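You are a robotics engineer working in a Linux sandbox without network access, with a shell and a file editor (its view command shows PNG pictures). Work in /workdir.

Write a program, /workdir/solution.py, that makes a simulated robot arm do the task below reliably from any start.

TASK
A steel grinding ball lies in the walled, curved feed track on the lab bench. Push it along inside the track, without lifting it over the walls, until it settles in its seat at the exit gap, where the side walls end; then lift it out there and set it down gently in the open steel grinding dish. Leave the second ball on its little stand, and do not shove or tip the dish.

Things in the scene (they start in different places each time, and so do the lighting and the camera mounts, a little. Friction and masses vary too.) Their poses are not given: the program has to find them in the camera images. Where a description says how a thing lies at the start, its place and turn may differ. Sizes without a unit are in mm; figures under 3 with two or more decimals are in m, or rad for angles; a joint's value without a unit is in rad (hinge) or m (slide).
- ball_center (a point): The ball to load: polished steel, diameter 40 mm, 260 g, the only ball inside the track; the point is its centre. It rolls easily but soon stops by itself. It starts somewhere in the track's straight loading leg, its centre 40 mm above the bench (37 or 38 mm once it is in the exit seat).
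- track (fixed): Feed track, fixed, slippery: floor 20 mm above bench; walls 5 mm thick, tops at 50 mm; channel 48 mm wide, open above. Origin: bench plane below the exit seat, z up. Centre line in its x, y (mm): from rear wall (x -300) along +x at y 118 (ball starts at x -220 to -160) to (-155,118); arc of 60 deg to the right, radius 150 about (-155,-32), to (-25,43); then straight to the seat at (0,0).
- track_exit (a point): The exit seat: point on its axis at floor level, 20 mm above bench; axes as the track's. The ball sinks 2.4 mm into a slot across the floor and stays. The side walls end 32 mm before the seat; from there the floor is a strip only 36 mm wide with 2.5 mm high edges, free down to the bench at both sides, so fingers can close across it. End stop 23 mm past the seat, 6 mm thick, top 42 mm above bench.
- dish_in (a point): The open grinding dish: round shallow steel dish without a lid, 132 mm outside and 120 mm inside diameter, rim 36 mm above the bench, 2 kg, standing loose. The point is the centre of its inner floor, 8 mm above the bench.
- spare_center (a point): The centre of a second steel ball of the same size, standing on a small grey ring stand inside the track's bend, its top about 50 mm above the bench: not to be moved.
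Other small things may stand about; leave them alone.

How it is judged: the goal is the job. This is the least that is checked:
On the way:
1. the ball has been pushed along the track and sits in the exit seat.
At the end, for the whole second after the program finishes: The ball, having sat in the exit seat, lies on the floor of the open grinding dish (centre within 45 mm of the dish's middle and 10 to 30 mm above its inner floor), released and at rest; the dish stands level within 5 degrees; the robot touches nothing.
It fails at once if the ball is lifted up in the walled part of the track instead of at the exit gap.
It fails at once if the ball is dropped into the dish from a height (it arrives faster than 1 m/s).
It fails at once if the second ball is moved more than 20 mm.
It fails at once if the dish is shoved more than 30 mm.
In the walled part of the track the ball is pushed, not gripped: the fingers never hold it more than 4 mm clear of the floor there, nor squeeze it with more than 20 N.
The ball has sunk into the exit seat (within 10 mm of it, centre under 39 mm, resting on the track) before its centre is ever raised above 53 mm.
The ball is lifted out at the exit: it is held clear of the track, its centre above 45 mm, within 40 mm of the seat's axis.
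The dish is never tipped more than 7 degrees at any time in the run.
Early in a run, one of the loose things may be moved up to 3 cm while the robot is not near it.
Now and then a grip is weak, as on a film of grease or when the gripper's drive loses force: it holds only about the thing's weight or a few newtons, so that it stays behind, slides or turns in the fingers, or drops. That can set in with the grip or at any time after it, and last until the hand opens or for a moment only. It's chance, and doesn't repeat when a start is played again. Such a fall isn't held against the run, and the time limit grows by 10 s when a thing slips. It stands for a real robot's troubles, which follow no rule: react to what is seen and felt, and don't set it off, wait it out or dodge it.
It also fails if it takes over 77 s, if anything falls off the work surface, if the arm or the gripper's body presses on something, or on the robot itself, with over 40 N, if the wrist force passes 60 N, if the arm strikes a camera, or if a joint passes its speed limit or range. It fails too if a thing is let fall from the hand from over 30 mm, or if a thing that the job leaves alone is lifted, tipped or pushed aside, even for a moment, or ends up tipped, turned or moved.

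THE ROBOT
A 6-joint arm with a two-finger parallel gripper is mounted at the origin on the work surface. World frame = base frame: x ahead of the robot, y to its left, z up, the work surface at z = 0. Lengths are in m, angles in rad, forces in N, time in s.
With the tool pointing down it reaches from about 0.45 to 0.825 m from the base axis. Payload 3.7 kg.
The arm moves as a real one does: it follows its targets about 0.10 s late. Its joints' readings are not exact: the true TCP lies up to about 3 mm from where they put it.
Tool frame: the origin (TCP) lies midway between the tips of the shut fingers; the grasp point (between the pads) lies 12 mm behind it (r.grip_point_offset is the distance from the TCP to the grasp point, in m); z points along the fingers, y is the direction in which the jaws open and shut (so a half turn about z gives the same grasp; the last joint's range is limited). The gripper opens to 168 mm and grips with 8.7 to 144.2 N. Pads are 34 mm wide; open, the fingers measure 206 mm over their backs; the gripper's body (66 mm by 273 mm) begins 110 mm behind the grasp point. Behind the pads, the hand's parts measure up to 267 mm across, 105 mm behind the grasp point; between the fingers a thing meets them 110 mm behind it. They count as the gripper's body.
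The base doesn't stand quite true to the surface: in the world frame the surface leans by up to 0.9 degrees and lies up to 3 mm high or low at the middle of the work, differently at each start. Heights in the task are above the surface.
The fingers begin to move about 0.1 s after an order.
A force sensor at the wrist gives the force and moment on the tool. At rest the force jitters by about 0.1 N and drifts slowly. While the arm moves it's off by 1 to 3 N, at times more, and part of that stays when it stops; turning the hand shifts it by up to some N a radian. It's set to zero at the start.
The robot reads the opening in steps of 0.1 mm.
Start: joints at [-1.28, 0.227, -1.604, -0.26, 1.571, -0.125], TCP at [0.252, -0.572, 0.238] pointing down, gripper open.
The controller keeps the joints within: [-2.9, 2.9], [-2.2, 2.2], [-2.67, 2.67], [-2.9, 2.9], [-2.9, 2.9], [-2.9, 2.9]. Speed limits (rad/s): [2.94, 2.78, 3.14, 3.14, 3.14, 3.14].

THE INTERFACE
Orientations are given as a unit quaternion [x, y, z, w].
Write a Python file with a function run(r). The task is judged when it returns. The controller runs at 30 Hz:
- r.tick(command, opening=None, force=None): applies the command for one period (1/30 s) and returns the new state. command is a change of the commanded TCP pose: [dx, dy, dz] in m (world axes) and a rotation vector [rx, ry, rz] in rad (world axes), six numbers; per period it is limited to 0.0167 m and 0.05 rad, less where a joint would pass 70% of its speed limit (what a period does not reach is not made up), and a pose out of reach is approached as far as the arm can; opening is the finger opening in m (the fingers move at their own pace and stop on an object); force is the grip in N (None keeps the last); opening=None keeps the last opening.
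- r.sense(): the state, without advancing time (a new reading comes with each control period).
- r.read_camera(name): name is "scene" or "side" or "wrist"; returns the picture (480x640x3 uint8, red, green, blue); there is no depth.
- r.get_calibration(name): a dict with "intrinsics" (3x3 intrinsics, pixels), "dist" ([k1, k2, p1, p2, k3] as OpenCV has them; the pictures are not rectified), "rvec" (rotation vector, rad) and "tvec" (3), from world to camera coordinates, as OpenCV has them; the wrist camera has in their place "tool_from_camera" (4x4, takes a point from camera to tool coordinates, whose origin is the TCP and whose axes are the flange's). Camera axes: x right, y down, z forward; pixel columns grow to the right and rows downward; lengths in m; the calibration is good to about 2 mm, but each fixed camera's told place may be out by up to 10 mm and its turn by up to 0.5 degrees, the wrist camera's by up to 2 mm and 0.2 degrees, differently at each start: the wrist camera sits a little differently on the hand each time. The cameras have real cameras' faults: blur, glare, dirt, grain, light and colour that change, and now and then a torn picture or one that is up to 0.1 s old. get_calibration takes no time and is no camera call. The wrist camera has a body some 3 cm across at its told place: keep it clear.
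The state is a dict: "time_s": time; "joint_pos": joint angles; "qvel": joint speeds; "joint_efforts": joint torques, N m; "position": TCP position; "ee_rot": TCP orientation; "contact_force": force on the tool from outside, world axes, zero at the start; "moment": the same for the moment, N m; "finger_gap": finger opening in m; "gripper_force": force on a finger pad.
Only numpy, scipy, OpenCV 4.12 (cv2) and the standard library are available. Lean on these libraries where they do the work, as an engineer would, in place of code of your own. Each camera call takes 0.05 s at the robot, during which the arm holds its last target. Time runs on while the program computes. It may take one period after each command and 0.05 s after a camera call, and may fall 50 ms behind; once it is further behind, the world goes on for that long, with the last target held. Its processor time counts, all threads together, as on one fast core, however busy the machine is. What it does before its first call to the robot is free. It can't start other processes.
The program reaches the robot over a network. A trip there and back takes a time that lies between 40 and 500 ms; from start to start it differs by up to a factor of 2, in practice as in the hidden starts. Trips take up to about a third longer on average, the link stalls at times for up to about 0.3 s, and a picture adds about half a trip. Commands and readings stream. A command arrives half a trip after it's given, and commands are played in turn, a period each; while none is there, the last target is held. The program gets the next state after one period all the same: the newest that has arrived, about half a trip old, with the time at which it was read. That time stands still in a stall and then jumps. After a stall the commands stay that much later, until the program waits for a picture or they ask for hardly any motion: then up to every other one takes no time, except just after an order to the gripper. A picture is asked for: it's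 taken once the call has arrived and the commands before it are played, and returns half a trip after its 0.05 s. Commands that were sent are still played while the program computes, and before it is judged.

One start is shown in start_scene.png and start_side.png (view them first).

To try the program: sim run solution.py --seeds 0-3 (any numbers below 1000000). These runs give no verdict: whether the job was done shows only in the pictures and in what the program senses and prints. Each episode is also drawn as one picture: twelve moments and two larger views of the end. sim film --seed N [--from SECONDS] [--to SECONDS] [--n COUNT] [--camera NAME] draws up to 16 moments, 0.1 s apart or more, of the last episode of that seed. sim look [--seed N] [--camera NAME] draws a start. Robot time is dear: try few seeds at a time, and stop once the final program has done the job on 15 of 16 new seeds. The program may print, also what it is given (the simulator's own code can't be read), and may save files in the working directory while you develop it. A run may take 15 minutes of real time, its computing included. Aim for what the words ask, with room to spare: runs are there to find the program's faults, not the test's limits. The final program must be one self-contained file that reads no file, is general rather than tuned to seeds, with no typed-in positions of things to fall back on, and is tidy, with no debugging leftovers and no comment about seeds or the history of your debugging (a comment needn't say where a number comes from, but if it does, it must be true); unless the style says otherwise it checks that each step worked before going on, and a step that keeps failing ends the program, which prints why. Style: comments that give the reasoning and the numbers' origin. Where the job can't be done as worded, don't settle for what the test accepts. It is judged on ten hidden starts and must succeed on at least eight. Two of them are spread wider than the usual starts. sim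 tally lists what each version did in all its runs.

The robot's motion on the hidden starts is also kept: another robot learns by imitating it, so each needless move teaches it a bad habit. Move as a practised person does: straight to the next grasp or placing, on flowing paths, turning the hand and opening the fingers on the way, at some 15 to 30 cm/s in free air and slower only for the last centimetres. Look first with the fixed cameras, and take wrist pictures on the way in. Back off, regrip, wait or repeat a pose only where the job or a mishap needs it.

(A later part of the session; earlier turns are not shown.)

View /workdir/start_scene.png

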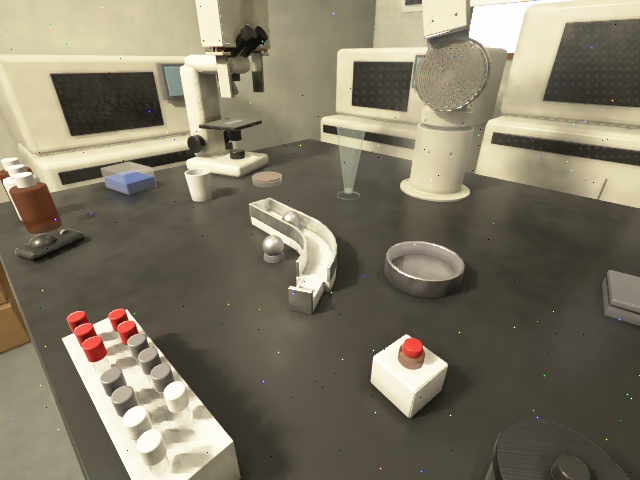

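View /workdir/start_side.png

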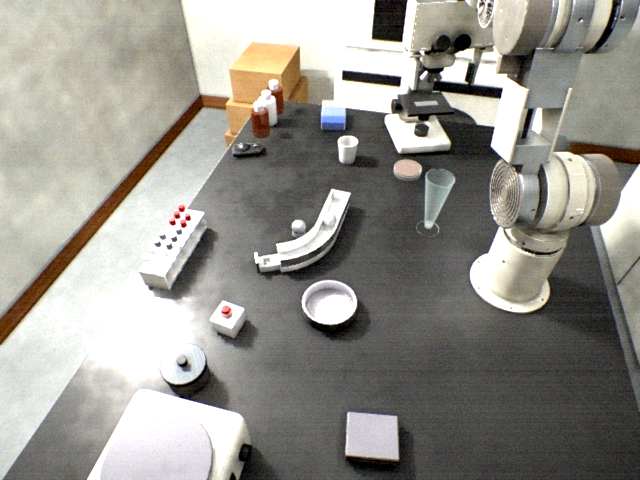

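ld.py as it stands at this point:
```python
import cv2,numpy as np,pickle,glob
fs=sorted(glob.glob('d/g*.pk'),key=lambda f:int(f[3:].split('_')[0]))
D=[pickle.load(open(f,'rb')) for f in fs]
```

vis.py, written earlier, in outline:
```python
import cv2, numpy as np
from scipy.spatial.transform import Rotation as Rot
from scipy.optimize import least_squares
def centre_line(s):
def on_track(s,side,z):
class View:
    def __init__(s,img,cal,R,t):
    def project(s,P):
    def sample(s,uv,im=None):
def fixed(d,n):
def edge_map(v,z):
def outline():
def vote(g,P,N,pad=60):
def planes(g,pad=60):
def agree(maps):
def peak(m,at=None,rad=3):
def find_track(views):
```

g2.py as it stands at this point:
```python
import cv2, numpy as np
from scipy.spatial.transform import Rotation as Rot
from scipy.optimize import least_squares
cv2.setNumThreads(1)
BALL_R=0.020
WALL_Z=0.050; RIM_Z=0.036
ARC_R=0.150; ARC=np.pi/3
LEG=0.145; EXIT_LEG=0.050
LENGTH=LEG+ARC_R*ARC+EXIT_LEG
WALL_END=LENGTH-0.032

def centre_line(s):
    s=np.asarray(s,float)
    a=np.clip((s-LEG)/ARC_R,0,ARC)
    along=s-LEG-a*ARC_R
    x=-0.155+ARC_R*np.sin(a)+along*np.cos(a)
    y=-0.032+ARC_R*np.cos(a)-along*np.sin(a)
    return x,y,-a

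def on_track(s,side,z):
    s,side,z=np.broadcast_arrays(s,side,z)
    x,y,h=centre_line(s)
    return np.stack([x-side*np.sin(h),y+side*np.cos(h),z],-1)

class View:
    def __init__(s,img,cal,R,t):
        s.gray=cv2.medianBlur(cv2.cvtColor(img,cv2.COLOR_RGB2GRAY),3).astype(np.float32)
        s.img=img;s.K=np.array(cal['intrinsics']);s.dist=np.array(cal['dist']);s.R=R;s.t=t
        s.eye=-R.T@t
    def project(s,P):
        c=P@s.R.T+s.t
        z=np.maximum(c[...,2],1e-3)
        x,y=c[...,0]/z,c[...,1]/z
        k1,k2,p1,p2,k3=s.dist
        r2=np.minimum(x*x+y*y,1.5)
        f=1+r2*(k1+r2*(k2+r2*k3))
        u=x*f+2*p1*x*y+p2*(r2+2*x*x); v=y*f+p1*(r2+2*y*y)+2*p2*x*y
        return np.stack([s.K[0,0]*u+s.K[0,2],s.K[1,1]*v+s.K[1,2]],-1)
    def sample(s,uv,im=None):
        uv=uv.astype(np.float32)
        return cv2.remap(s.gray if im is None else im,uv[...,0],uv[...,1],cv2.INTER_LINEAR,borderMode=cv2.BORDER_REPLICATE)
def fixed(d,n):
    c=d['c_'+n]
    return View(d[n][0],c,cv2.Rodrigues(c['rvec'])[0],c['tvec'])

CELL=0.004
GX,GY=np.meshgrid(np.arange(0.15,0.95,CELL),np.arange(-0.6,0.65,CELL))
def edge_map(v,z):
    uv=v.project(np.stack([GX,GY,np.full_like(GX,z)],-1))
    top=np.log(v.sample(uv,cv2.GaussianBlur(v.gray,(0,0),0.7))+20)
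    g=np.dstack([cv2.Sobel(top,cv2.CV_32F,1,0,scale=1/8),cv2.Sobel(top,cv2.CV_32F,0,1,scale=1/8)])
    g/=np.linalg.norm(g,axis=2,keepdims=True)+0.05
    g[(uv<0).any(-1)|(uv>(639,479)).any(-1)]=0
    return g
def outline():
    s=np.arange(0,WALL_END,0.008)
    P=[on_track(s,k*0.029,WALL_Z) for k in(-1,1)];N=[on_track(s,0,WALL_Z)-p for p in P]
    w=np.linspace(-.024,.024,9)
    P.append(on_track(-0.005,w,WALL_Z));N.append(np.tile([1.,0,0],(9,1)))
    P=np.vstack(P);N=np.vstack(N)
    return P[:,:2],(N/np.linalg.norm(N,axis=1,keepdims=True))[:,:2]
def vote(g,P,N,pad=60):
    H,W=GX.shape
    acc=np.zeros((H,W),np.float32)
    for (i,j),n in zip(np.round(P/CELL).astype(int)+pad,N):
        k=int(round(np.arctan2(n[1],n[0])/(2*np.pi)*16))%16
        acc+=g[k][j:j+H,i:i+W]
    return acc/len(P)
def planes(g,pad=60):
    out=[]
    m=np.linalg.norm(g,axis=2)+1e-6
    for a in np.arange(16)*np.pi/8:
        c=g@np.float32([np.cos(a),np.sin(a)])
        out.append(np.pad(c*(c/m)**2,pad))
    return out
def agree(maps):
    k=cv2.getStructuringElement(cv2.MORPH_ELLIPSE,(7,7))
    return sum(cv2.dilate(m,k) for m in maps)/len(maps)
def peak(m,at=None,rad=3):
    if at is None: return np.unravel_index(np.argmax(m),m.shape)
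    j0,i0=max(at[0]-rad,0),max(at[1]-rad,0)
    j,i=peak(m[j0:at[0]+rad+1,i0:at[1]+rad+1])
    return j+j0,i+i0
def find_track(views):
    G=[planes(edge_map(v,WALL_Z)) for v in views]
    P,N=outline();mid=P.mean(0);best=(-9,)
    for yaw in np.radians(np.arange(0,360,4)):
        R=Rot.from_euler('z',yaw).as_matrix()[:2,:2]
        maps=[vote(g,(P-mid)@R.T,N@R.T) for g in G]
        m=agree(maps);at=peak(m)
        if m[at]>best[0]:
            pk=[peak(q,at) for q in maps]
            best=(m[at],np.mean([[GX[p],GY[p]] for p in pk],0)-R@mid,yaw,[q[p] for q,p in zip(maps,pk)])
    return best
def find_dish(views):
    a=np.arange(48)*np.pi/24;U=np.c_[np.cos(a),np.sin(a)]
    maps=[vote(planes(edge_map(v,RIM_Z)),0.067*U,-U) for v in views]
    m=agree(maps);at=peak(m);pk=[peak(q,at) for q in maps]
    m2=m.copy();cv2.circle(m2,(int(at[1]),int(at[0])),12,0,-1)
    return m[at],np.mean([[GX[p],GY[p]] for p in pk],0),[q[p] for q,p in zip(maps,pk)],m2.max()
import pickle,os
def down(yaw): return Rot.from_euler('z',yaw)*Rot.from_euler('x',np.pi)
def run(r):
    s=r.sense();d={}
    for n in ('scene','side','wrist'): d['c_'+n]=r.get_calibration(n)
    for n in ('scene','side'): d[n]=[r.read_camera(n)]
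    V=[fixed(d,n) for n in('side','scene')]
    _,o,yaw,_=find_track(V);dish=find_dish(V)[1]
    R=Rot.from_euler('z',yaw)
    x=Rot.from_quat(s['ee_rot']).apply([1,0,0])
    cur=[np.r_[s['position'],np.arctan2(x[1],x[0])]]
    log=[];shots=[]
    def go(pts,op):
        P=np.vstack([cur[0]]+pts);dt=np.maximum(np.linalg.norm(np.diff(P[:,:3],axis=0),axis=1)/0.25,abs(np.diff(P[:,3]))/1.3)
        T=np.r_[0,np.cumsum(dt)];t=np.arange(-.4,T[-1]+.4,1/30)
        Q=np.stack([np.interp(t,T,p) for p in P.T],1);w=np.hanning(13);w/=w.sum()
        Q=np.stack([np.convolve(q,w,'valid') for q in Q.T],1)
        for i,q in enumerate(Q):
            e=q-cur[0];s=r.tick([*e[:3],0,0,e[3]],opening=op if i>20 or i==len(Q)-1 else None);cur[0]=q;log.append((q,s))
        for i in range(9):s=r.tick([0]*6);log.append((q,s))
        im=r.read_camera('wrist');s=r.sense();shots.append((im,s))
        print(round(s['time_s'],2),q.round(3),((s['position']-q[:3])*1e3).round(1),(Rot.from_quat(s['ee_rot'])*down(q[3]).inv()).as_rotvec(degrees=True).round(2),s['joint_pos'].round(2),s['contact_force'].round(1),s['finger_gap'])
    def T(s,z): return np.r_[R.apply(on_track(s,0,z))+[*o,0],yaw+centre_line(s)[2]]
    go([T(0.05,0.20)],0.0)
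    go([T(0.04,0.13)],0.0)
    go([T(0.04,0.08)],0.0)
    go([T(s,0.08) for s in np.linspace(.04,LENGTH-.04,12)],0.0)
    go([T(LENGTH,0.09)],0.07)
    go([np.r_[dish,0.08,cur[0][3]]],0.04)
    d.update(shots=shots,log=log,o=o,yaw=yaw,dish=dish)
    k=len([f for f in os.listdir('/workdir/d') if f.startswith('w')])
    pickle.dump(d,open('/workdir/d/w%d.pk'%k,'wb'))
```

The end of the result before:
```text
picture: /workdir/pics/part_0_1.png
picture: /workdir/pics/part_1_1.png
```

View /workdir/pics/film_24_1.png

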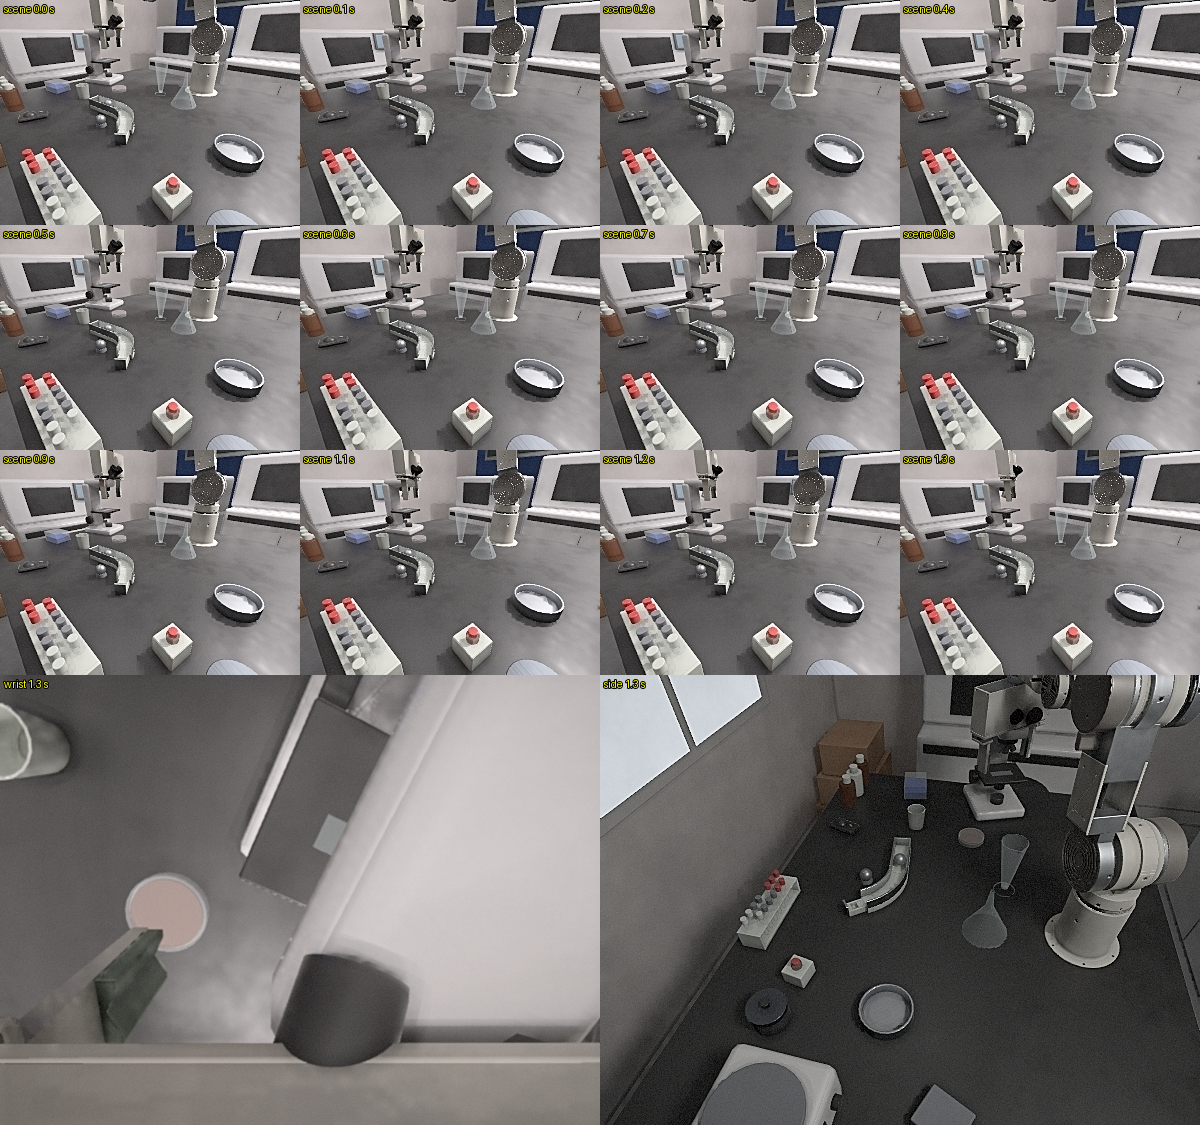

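```bash
cd /workdir; python3 -c "
from ld import *
from vis import *
d=D[2];V=[fixed(d,n) for n in('scene','side')]
R=Rot.from_quat(d['s']['ee_rot']);p=d['s']['position']
for n,a,b in [('eyeL',(260.7,48.3),(451.7,55)),('eyeR',(272,49),(471,55)),('head',(258,78),(446.7,73)),('stage',(238,140),(413,125)),('tipR',(271,101),(478,94))]:
  f=least_squares(lambda P:np.r_[V[0].project(P)-a,V[1].project(P)-b],[.3,-.5,.3]);print(n,f.x.round(3),R.inv().apply(f.x-p).round(3),f.fun.round(1))
cv2.imwrite('m2.png',np.vstack([np.hstack([d['wrist'][0][::3,::3,::-1] for d in D[k:k+5]]) for k in (0,5,10,15)]))
"
```

View /workdir/m2.png

```text
eyeL [ 0.281 -0.476  0.385] [-0.076 -0.065 -0.148] [-1.1 -1.1  0.7  1.6]
eyeR [ 0.228 -0.493  0.385] [-0.081 -0.01  -0.147] [-1.2 -1.2  0.7  1.6]
head [ 0.281 -0.51   0.312] [-0.045 -0.051 -0.074] [-2.3 -2.3  1.3  3.2]
stage [ 0.361 -0.521  0.13 ] [-0.002 -0.12   0.108] [ 0.8  0.8 -0.4 -1.2]
tipR [ 0.174 -0.589  0.228] [-0.015  0.079  0.01 ] [-0.4 -0.4  0.2  0.5]
```

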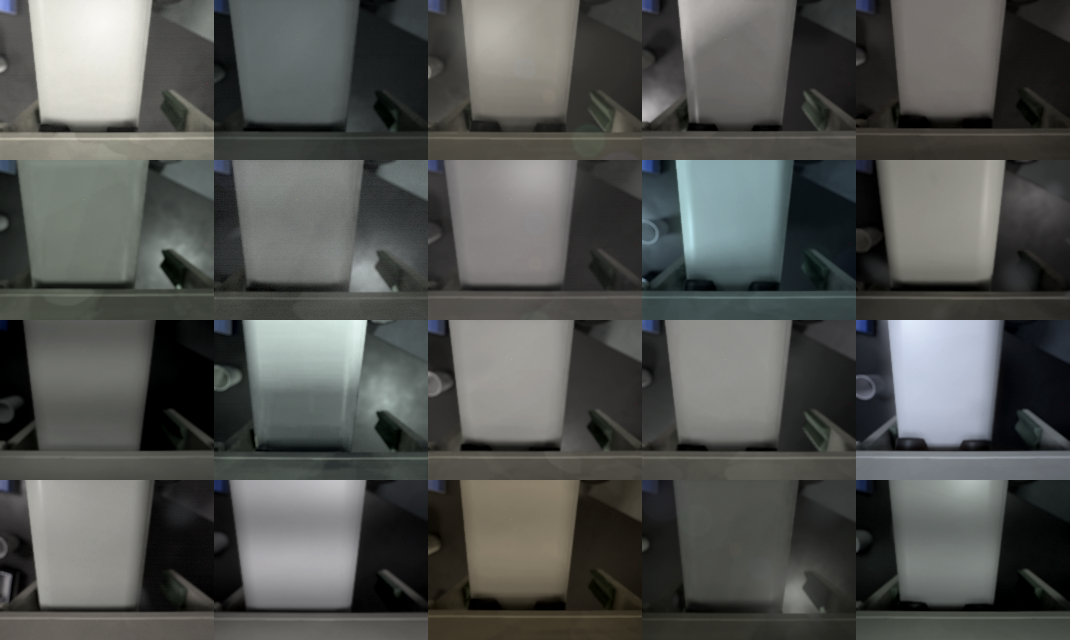

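```bash
cd /workdir; python3 - <<'E'
s=open('g2.py').read()
s=s.replace("    go([T(0.05,0.20)],0.0)","    c=cur[0];b=np.r_[-x[:2],0,0];u=np.r_[0,0,1.,0]\n    go([c+.06*u,c+.07*u+.14*b,T(0.05,0.20)],0.0)").replace("i>20","i>34")
open('g2.py','w').write(s)
E
sim run g2.py --seeds 0
```

```text
seed 0: ran (12.94 s, 0.29 s of it while the program computed)
  peaks (forces smoothed over 0.04 s; joint_speed as a share of its limit): {'wrist_N': 3.65, 'joint_speed': 0.54}
  printed:
    4.08 [ 0.386 -0.27   0.2    1.187] [ 0.1 -0.8  1.2] [-0.05 -0.05 -0.04] [-0.78 -0.2  -2.16 -0.39  1.57 -1.96] [-1.1 -1.  -0.1] 0.00039900000000000005
    5.23 [ 0.382 -0.279  0.13   1.187] [ 0.3 -0.7  1.5] [-0.09 -0.09 -0.01] [-0.8  -0.06 -2.29 -0.66  1.57 -1.98] [-1.  -1.3 -0. ] 0.00039900000000000005
    6.29 [ 0.382 -0.279  0.08   1.187] [ 0.9 -1.3  2.5] [-0.17 -0.17 -0.01] [-0.8   0.08 -2.36 -0.87  1.57 -1.98] [-0.9 -1.1 -0.3] 0.00039900000000000005
    8.39 [ 0.549 -0.088  0.08   0.14 ] [ 0.1 -0.4  1.2] [-0.03 -0.07  0.02] [-0.3   0.29 -2.09 -0.81  1.57 -0.44] [-1.2 -0.5  0.3] 0.00039900000000000005
    9.42 [ 0.589 -0.083  0.09   0.14 ] [ 0.1 -0.5  0.9] [-0.01 -0.03 -0.01] [-0.27  0.36 -1.95 -0.74  1.57 -0.41] [-1.  -0.4  0.1] 0.043092000000000005
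    11.61 [0.432 0.208 0.08  0.14 ] [ 0.5 -1.1  0.7] [ 0.02 -0.01 -0.1 ] [ 0.28  0.1  -2.34 -0.87  1.57  0.14] [-1.2 -0.3 -0.2] 0.040033
seed 0 drawn, picture: /workdir/pics/film_25_0.png
1 run
```

```bash
cd /workdir; for s in 10 17 1; do sim run g2.py --seeds $s; done
python3 -c "
import pickle,cv2,numpy as np
D=[pickle.load(open(f'd/w{k}.pk','rb')) for k in range(4)]
cv2.imwrite('m.png',np.vstack([np.hstack([D[k]['shots'][j][0][...,::-1] for j in (0,1,3)]) for k in range(4)]))
cv2.imwrite('m2.png',np.vstack([np.hstack([D[k]['shots'][j][0][...,::-1] for j in (2,4,5)]) for k in range(4)]))"
```

View /workdir/m.png

View /workdir/m2.png

```text
seed 10: ran (12.91 s, 0.38 s of it while the program computed)
  peaks (forces smoothed over 0.04 s; joint_speed as a share of its limit): {'wrist_N': 3.64, 'joint_speed': 0.52}
  printed:
    4.12 [ 0.429 -0.105  0.2    1.257] [ 0.1 -1.   1. ] [-0.04 -0.08 -0.11] [-0.42 -0.3  -2.24 -0.36  1.57 -1.67] [ 0.4 -0.3 -0.1] 0.00039900000000000005
    5.27 [ 0.426 -0.115  0.13   1.257] [ 0.7 -0.3  1.4] [-0.07 -0.15  0.02] [-0.44 -0.17 -2.38 -0.65  1.57 -1.7 ] [ 0.  -0.4 -0.1] 0.00039900000000000005
    6.31 [ 0.426 -0.115  0.08   1.257] [ 0.7 -0.5  1.7] [-0.09 -0.18 -0.01] [-0.44 -0.02 -2.46 -0.88  1.57 -1.7 ] [ 0.  -0.2 -0.3] 0.00039900000000000005
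    8.38 [0.58  0.087 0.08  0.209] [0.  0.1 0.9] [-0.01 -0.07  0.04] [ 0.02  0.36 -1.99 -0.78  1.57 -0.19] [ 0.  -0.1  0.1] 0.00039900000000000005
    9.38 [0.619 0.096 0.09  0.209] [ 0.  -0.4  0.6] [-0.   -0.04 -0.02] [ 0.03  0.44 -1.83 -0.7   1.57 -0.18] [ 0.  -0.8 -0.5] 0.041762
    11.58 [0.508 0.414 0.08  0.209] [ 0.5 -0.9 -0. ] [ 0.01  0.02 -0.09] [ 0.56  0.53 -1.73 -0.68  1.57  0.35] [ 0.1 -0.5  0. ] 0.040033
seed 10 drawn, picture: /workdir/pics/film_26_10.png
1 run
seed 17: ran (13.2 s, 0.35 s of it while the program computed)
  peaks (forces smoothed over 0.04 s; joint_speed as a share of its limit): {'wrist_N': 3.64, 'joint_speed': 0.53}
  printed:
    4.24 [ 0.483 -0.201  0.2    1.396] [-0.  -0.9  1.1] [-0.03 -0.05 -0.06] [-0.55 -0.04 -2.02 -0.41  1.57 -1.94] [ 0.2 -0.4  0. ] 0.00039900000000000005
    5.4 [ 0.481 -0.21   0.13   1.396] [ 0.9 -0.8  2.2] [-0.1  -0.16  0.  ] [-0.56  0.09 -2.13 -0.66  1.57 -1.96] [-0.3 -0.4  0.2] 0.00039900000000000005
    6.46 [ 0.481 -0.21   0.08   1.396] [ 0.5 -0.6  1.9] [-0.08 -0.13  0.  ] [-0.56  0.21 -2.2  -0.84  1.57 -1.96] [ 0.  -0.2  0.3] 0.00039900000000000005
    8.55 [0.605 0.011 0.08  0.349] [ 0.2 -0.5  1.3] [-0.03 -0.07  0.02] [-0.11  0.4  -1.92 -0.75  1.57 -0.46] [-0.2 -0.1  0.3] 0.00039900000000000005
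    9.57 [0.642 0.025 0.09  0.349] [-0.  -0.5  0.8] [ 0.02 -0.02 -0.01] [-0.08  0.48 -1.77 -0.67  1.57 -0.43] [-0.4  0.2  0.1] 0.043092000000000005
    11.87 [0.368 0.244 0.08  0.349] [ 0.6 -1.   0.4] [-0.    0.02 -0.1 ] [ 0.41 -0.01 -2.46 -0.88  1.57  0.06] [ 0.1 -0.4  0.3] 0.040033
seed 17 drawn, picture: /workdir/pics/film_27_17.png
1 run
seed 1: ran (13.32 s, 0.32 s of it while the program computed)
  peaks (forces smoothed over 0.04 s; joint_speed as a share of its limit): {'wrist_N': 3.62, 'joint_speed': 0.52}
  printed:
    4.44 [ 0.581 -0.218  0.2    1.745] [-0.  -0.7  1.5] [-0.03 -0.06 -0.05] [-0.49  0.25 -1.7  -0.38  1.57 -2.23] [-0.6  1.1 -0.2] 0.00039900000000000005
    5.58 [ 0.583 -0.228  0.13   1.745] [ 0.7 -0.8  2.2] [-0.08 -0.14 -0.  ] [-0.5   0.36 -1.79 -0.58  1.57 -2.24] [-0.6  1.   0.2] 0.00039900000000000005
    6.63 [ 0.583 -0.228  0.08   1.745] [ 0.4 -0.6  1.7] [-0.05 -0.09 -0.  ] [-0.5   0.45 -1.84 -0.73  1.57 -2.24] [-0.2  1.2 -0.3] 0.00039900000000000005
    8.71 [0.624 0.023 0.08  0.698] [ 0.1 -0.6  1. ] [-0.   -0.05 -0.  ] [-0.09  0.45 -1.85 -0.73  1.57 -0.79] [-0.1  0.8  0. ] 0.00039900000000000005
    9.72 [0.654 0.048 0.09  0.698] [ 0.  -0.6  0.7] [ 0.   -0.01 -0.01] [-0.05  0.51 -1.72 -0.65  1.57 -0.74] [0.1 1.  0.2] 0.043092000000000005
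    11.99 [0.474 0.352 0.08  0.698] [ 0.6 -1.2  0.7] [ 0.01 -0.   -0.09] [ 0.5   0.37 -1.97 -0.77  1.57 -0.19] [ 0.2  0.6 -0.1] 0.040033
seed 1 drawn, picture: /workdir/pics/film_28_1.png
1 run
```

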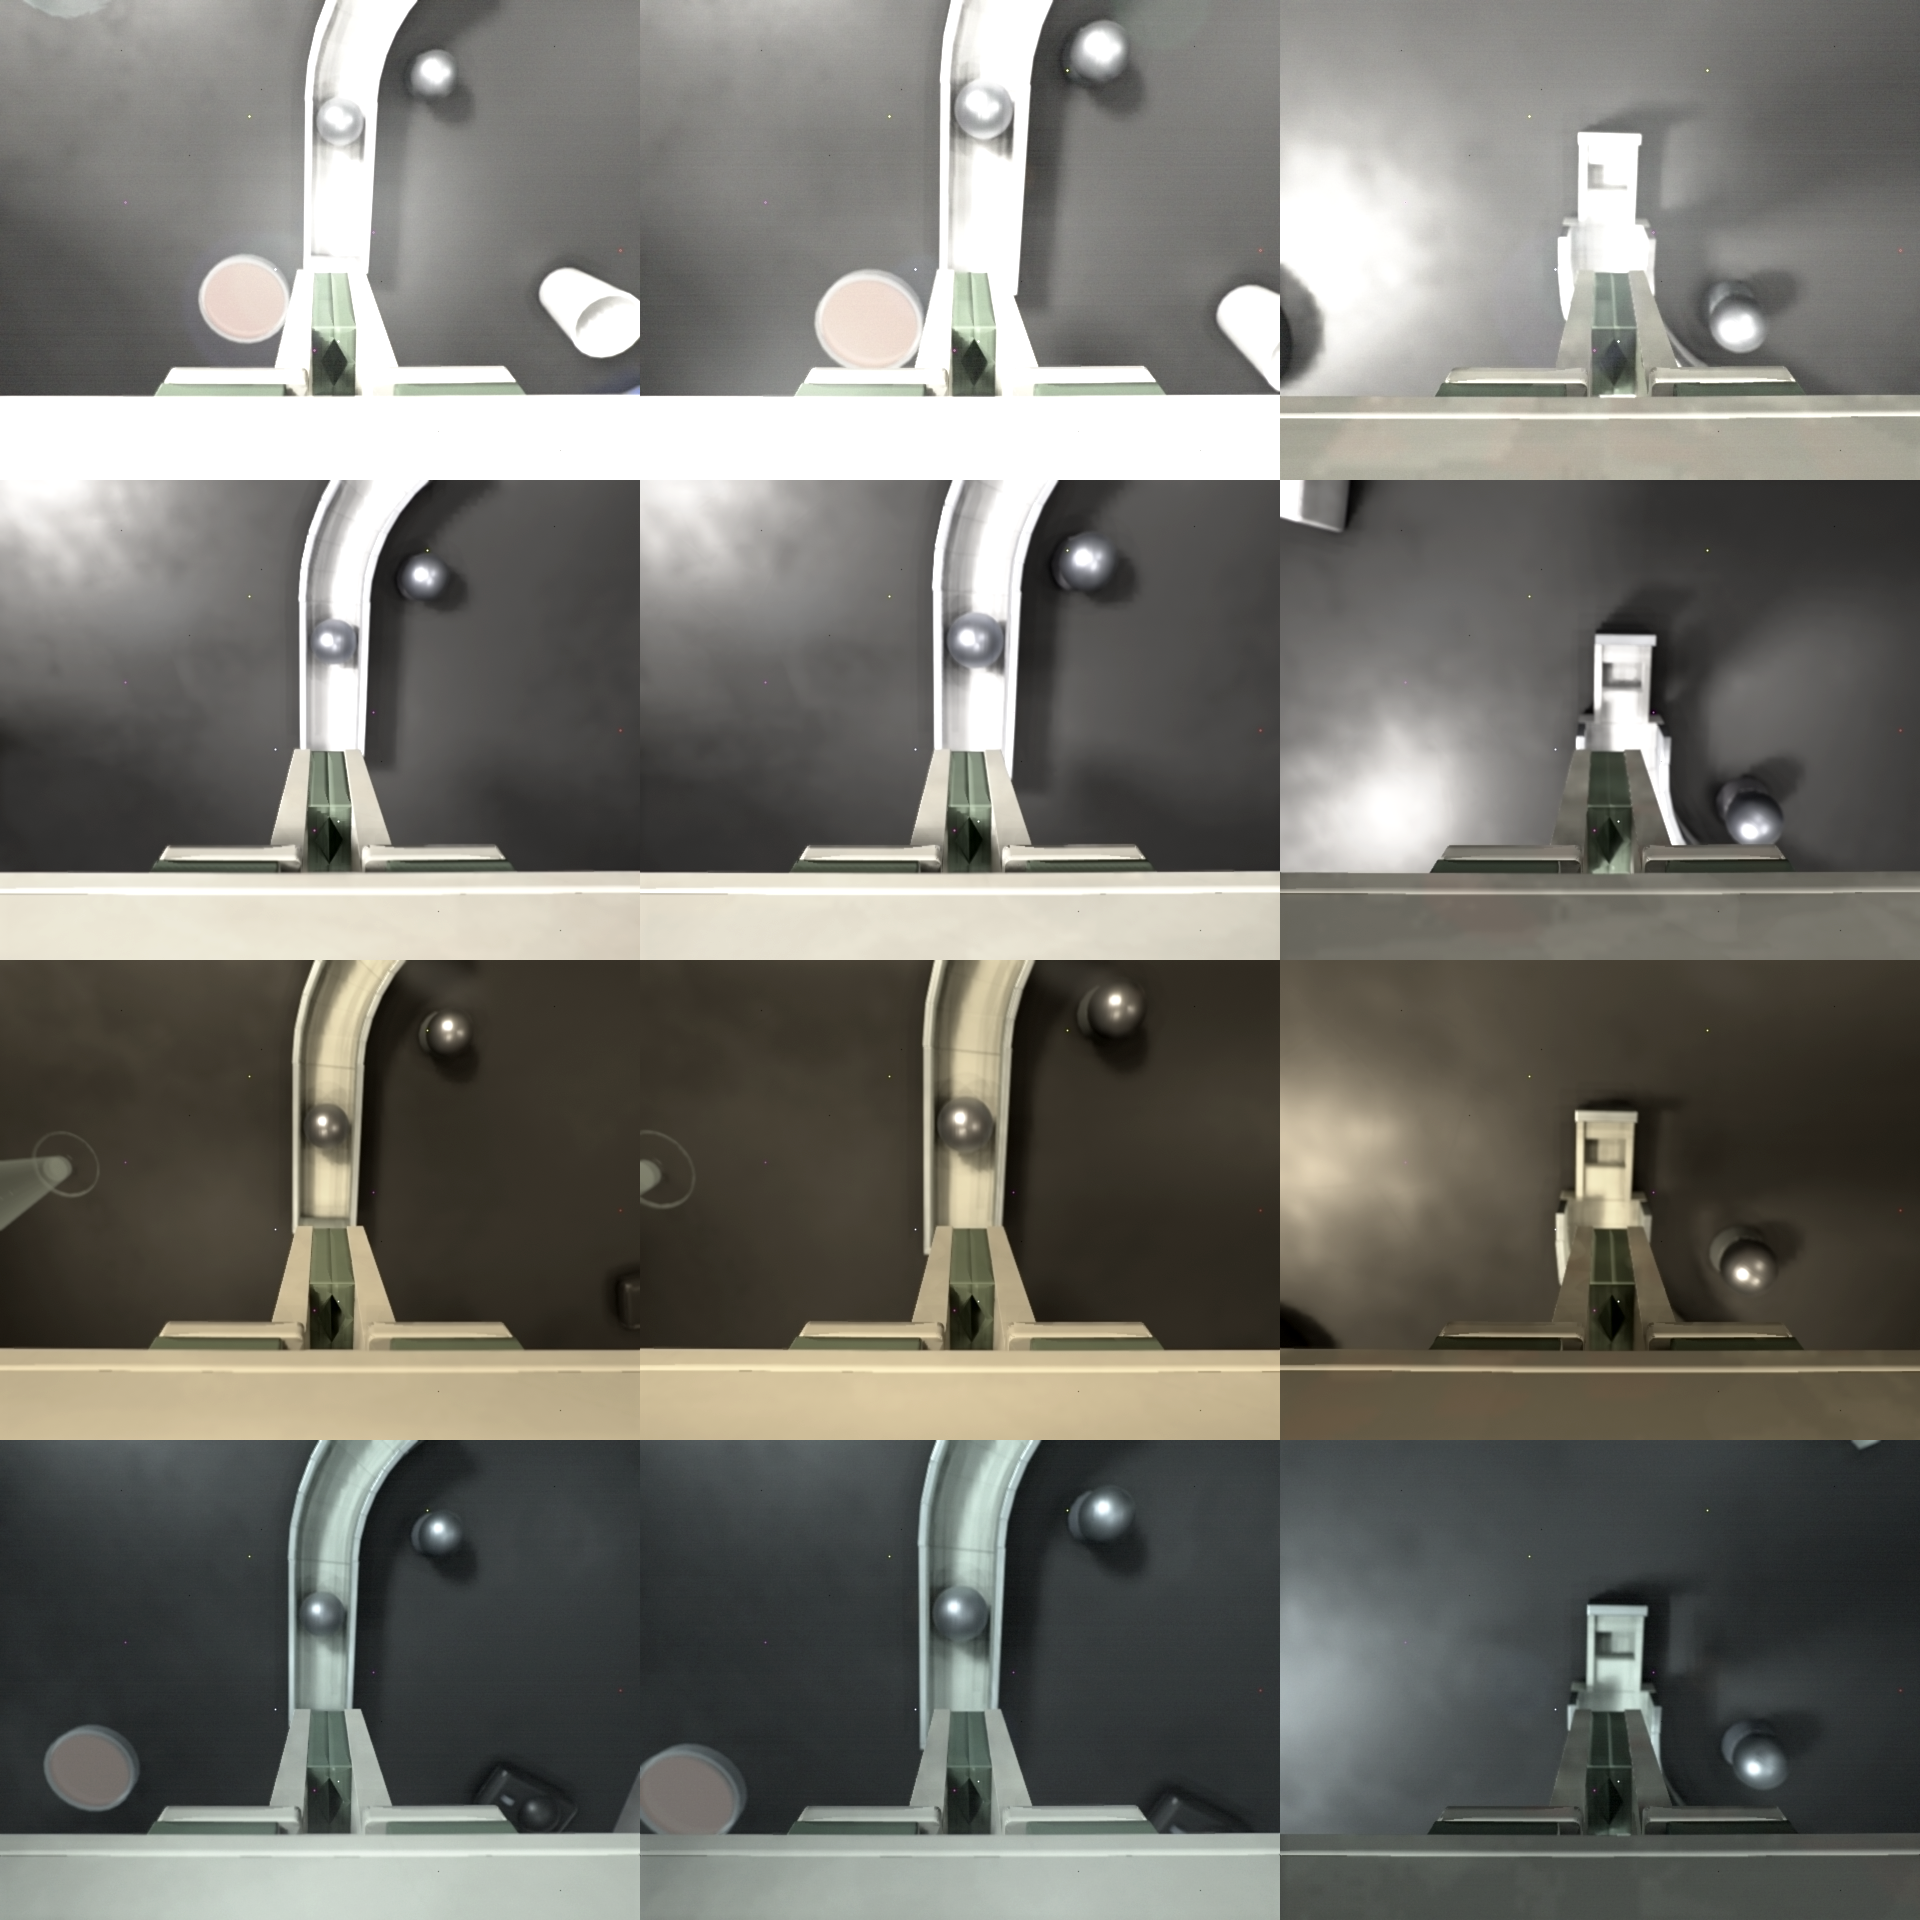

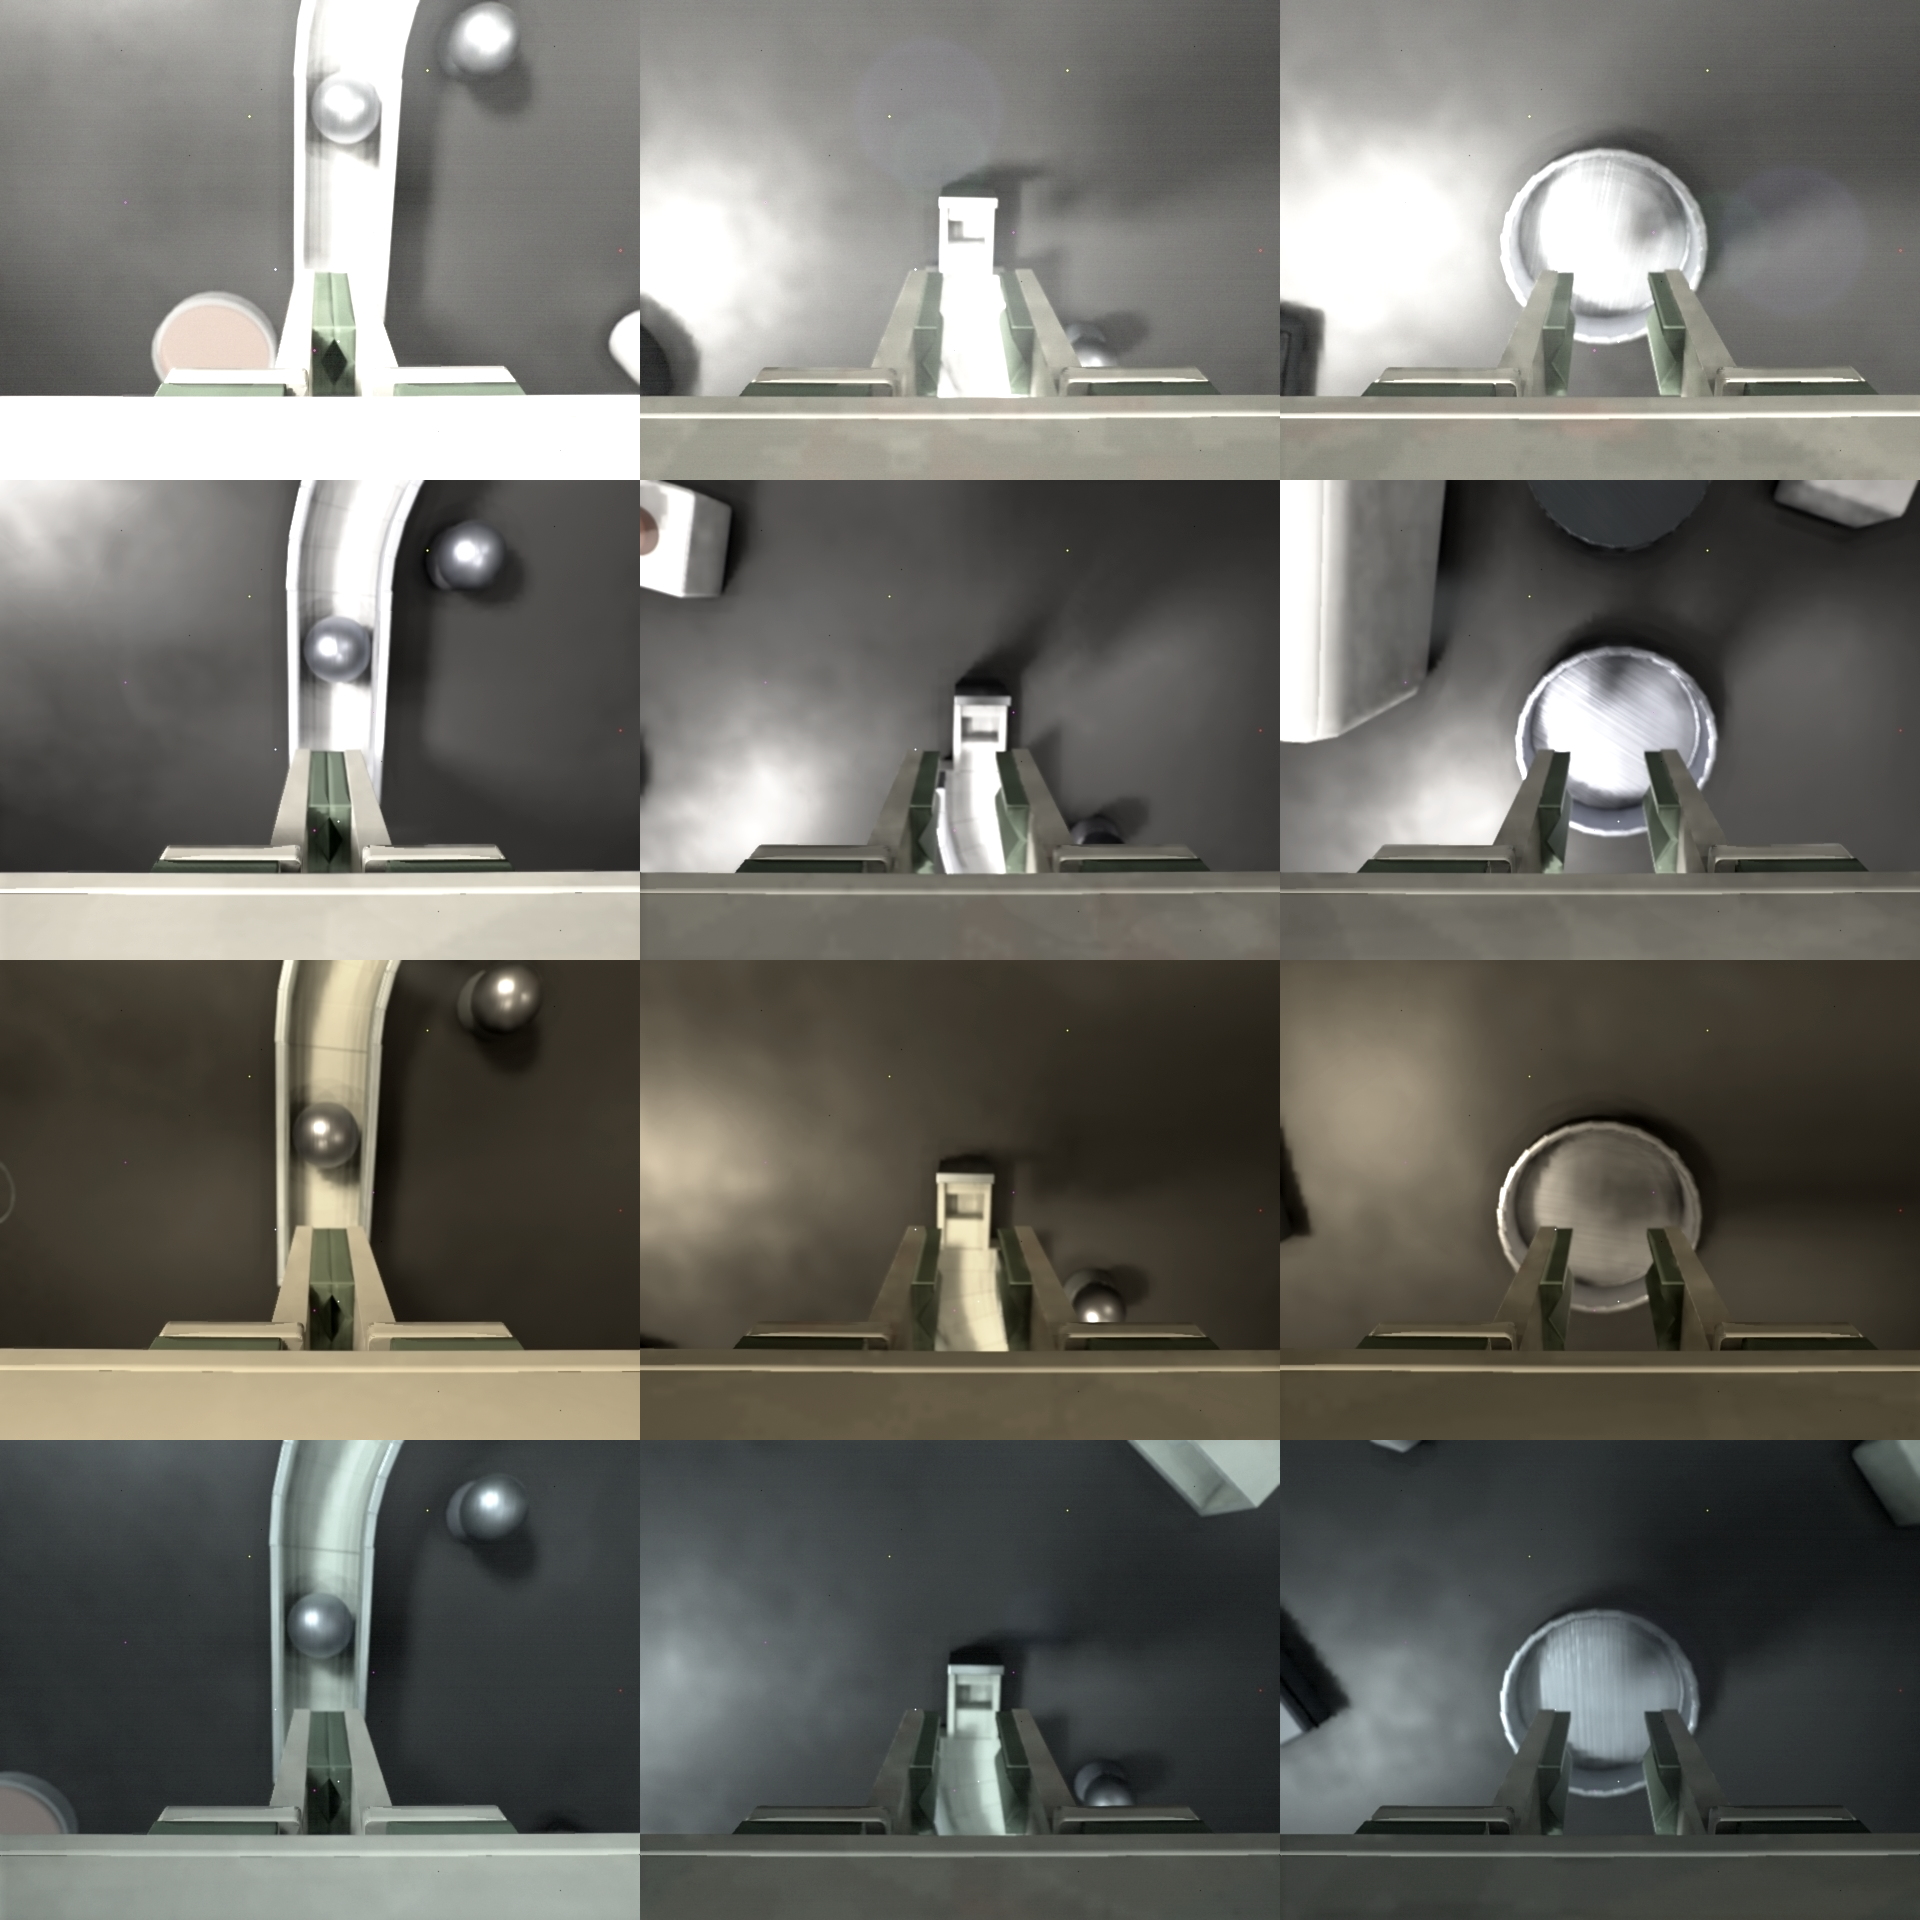

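```bash
cd /workdir; cat > t2.py <<'E'
import pickle
from vis import *
D=[pickle.load(open(f'd/w{k}.pk','rb')) for k in range(4)]
def wrist(d,im,s):
    T=np.eye(4);T[:3,:3]=Rot.from_quat(s['ee_rot']).as_matrix();T[:3,3]=s['position']
    C=np.linalg.inv(T@d['c_wrist']['tool_from_camera'])
    return View(im,d['c_wrist'],C[:3,:3],C[:3,3])
if __name__=='__main__':
  L=D[2]['log']
  for q,s in L[118:152]: print(round(s['time_s'],3),(q[2]*1e3).round(1),((s['position']-q[:3])*1e3).round(1),s['contact_force'].round(1))
  rows=[]
  for d in D:
    C=np.linalg.inv(d['c_wrist']['tool_from_camera']);v=View(d['shots'][1][0],d['c_wrist'],C[:3,:3],C[:3,3])
    uv=v.project(np.array([[.017,y,z] for y in(-.019,0,.019) for z in (0,-.06)]))
    im=cv2.resize(v.img[250:400,260:400,::-1],None,fx=3,fy=3,interpolation=2)
    for u in uv: cv2.circle(im,tuple(((u-[260,250]+.5)*3).astype(int)),2,(0,0,255),-1)
    v=wrist(d,*d['shots'][3]);R=Rot.from_euler('z',d['yaw']-np.pi/3)
    X,Y=np.meshgrid(np.arange(-.042,.042,.0002),np.arange(.045,-.045,-.0002))
    o=[]
    for z in(.042,.02):
      P=R.apply(np.stack([Y,-X,X*0+z],-1).reshape(-1,3))+[*d['o'],0]
      o.append(v.sample(v.project(P).reshape(*X.shape,2),v.img)[:450,:420,::-1])
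    rows.append(np.hstack([im]+o))
  cv2.imwrite('m.png',np.vstack(rows))
E
python3 t2.py
```

View /workdir/m.png

```text
4.742 139.6 [ 3.5  3.4 38. ] [0.9 1.3 1.2]
4.775 135.5 [ 3.2  3.1 34.3] [0.8 0.1 0.8]
4.808 132.7 [ 2.6  2.6 28.9] [-0.2 -0.2 -0. ]
4.842 131.1 [ 1.7  2.2 22.3] [ 0.8 -1.  -1.4]
4.875 130.3 [ 0.8  1.8 15.6] [ 1.4 -0.2 -1.8]
4.908 130.0 [-0.1  1.4  9.3] [ 1.2  0.4 -2.1]
4.942 130.0 [-0.8  1.2  4.3] [ 0.6  0.1 -3.2]
4.975 130.0 [-1.3  1.   0.7] [ 0.1  0.1 -3.2]
5.008 130.0 [-1.5  0.8 -1.4] [-0.5 -0.  -2.8]
5.042 130.0 [-1.3  0.5 -2. ] [-0.1 -0.4 -2.3]
5.075 130.0 [-0.8  0.2 -1.6] [ 0.4 -0.2 -0.5]
5.108 130.0 [-0.3 -0.1 -0.7] [-0.1 -0.3  0.2]
5.142 130.0 [ 0.1 -0.4  0.2] [-0.1 -0.4  0.4]
5.175 130.0 [ 0.5 -0.6  1. ] [-0.3 -0.7  0.5]
5.208 130.0 [ 0.7 -0.7  1.6] [-0.2 -0.5  0.9]
5.242 130.0 [ 0.8 -0.8  2. ] [-0.2 -0.4  0.7]
5.433 130.0 [ 0.8 -0.8  2.1] [-0.3 -0.3  0.2]
5.467 130.0 [ 0.8 -0.8  2.1] [-0.3 -0.3  0.2]
5.5 129.9 [ 0.8 -0.8  2.1] [-0.1 -0.3  0. ]
5.533 129.5 [ 0.7 -0.8  2.3] [-0.2 -0.4  0.1]
5.567 128.3 [ 0.6 -0.7  3.3] [-0.5 -0.5  0.2]
5.6 126.2 [ 0.5 -0.6  5.2] [-0.4 -0.5  0.2]
5.633 122.7 [ 0.5 -0.6  8.5] [-0.4 -0.5 -0. ]
5.667 117.8 [ 0.5 -0.6 13.1] [-0.7 -0.3  0.4]
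5.7 111.8 [ 0.7 -0.8 18.6] [-0.5 -0.2  1.1]
5.733 105.0 [ 1.1 -1.  24.4] [-0.1  0.   2. ]
5.767 98.2 [ 1.6 -1.3 29.3] [-0.2  0.4  2. ]
5.8 92.2 [ 2.  -1.6 32.4] [-0.4 -0.2  2.8]
5.833 87.3 [ 2.3 -1.8 32.9] [-0.5  0.3  2.4]
5.867 83.8 [ 2.4 -1.8 30.7] [ 0.5 -0.7  2.9]
5.9 81.7 [ 2.1 -1.6 26.2] [ 1.1 -1.3  2. ]
5.933 80.5 [ 1.5 -1.2 20.1] [ 0.2 -1.2  1. ]
5.967 80.1 [ 0.5 -0.6 13.5] [1.1 0.  0.3]
6.0 80.0 [-0.6  0.1  7.2] [ 1.4  0.5 -2.2]
```

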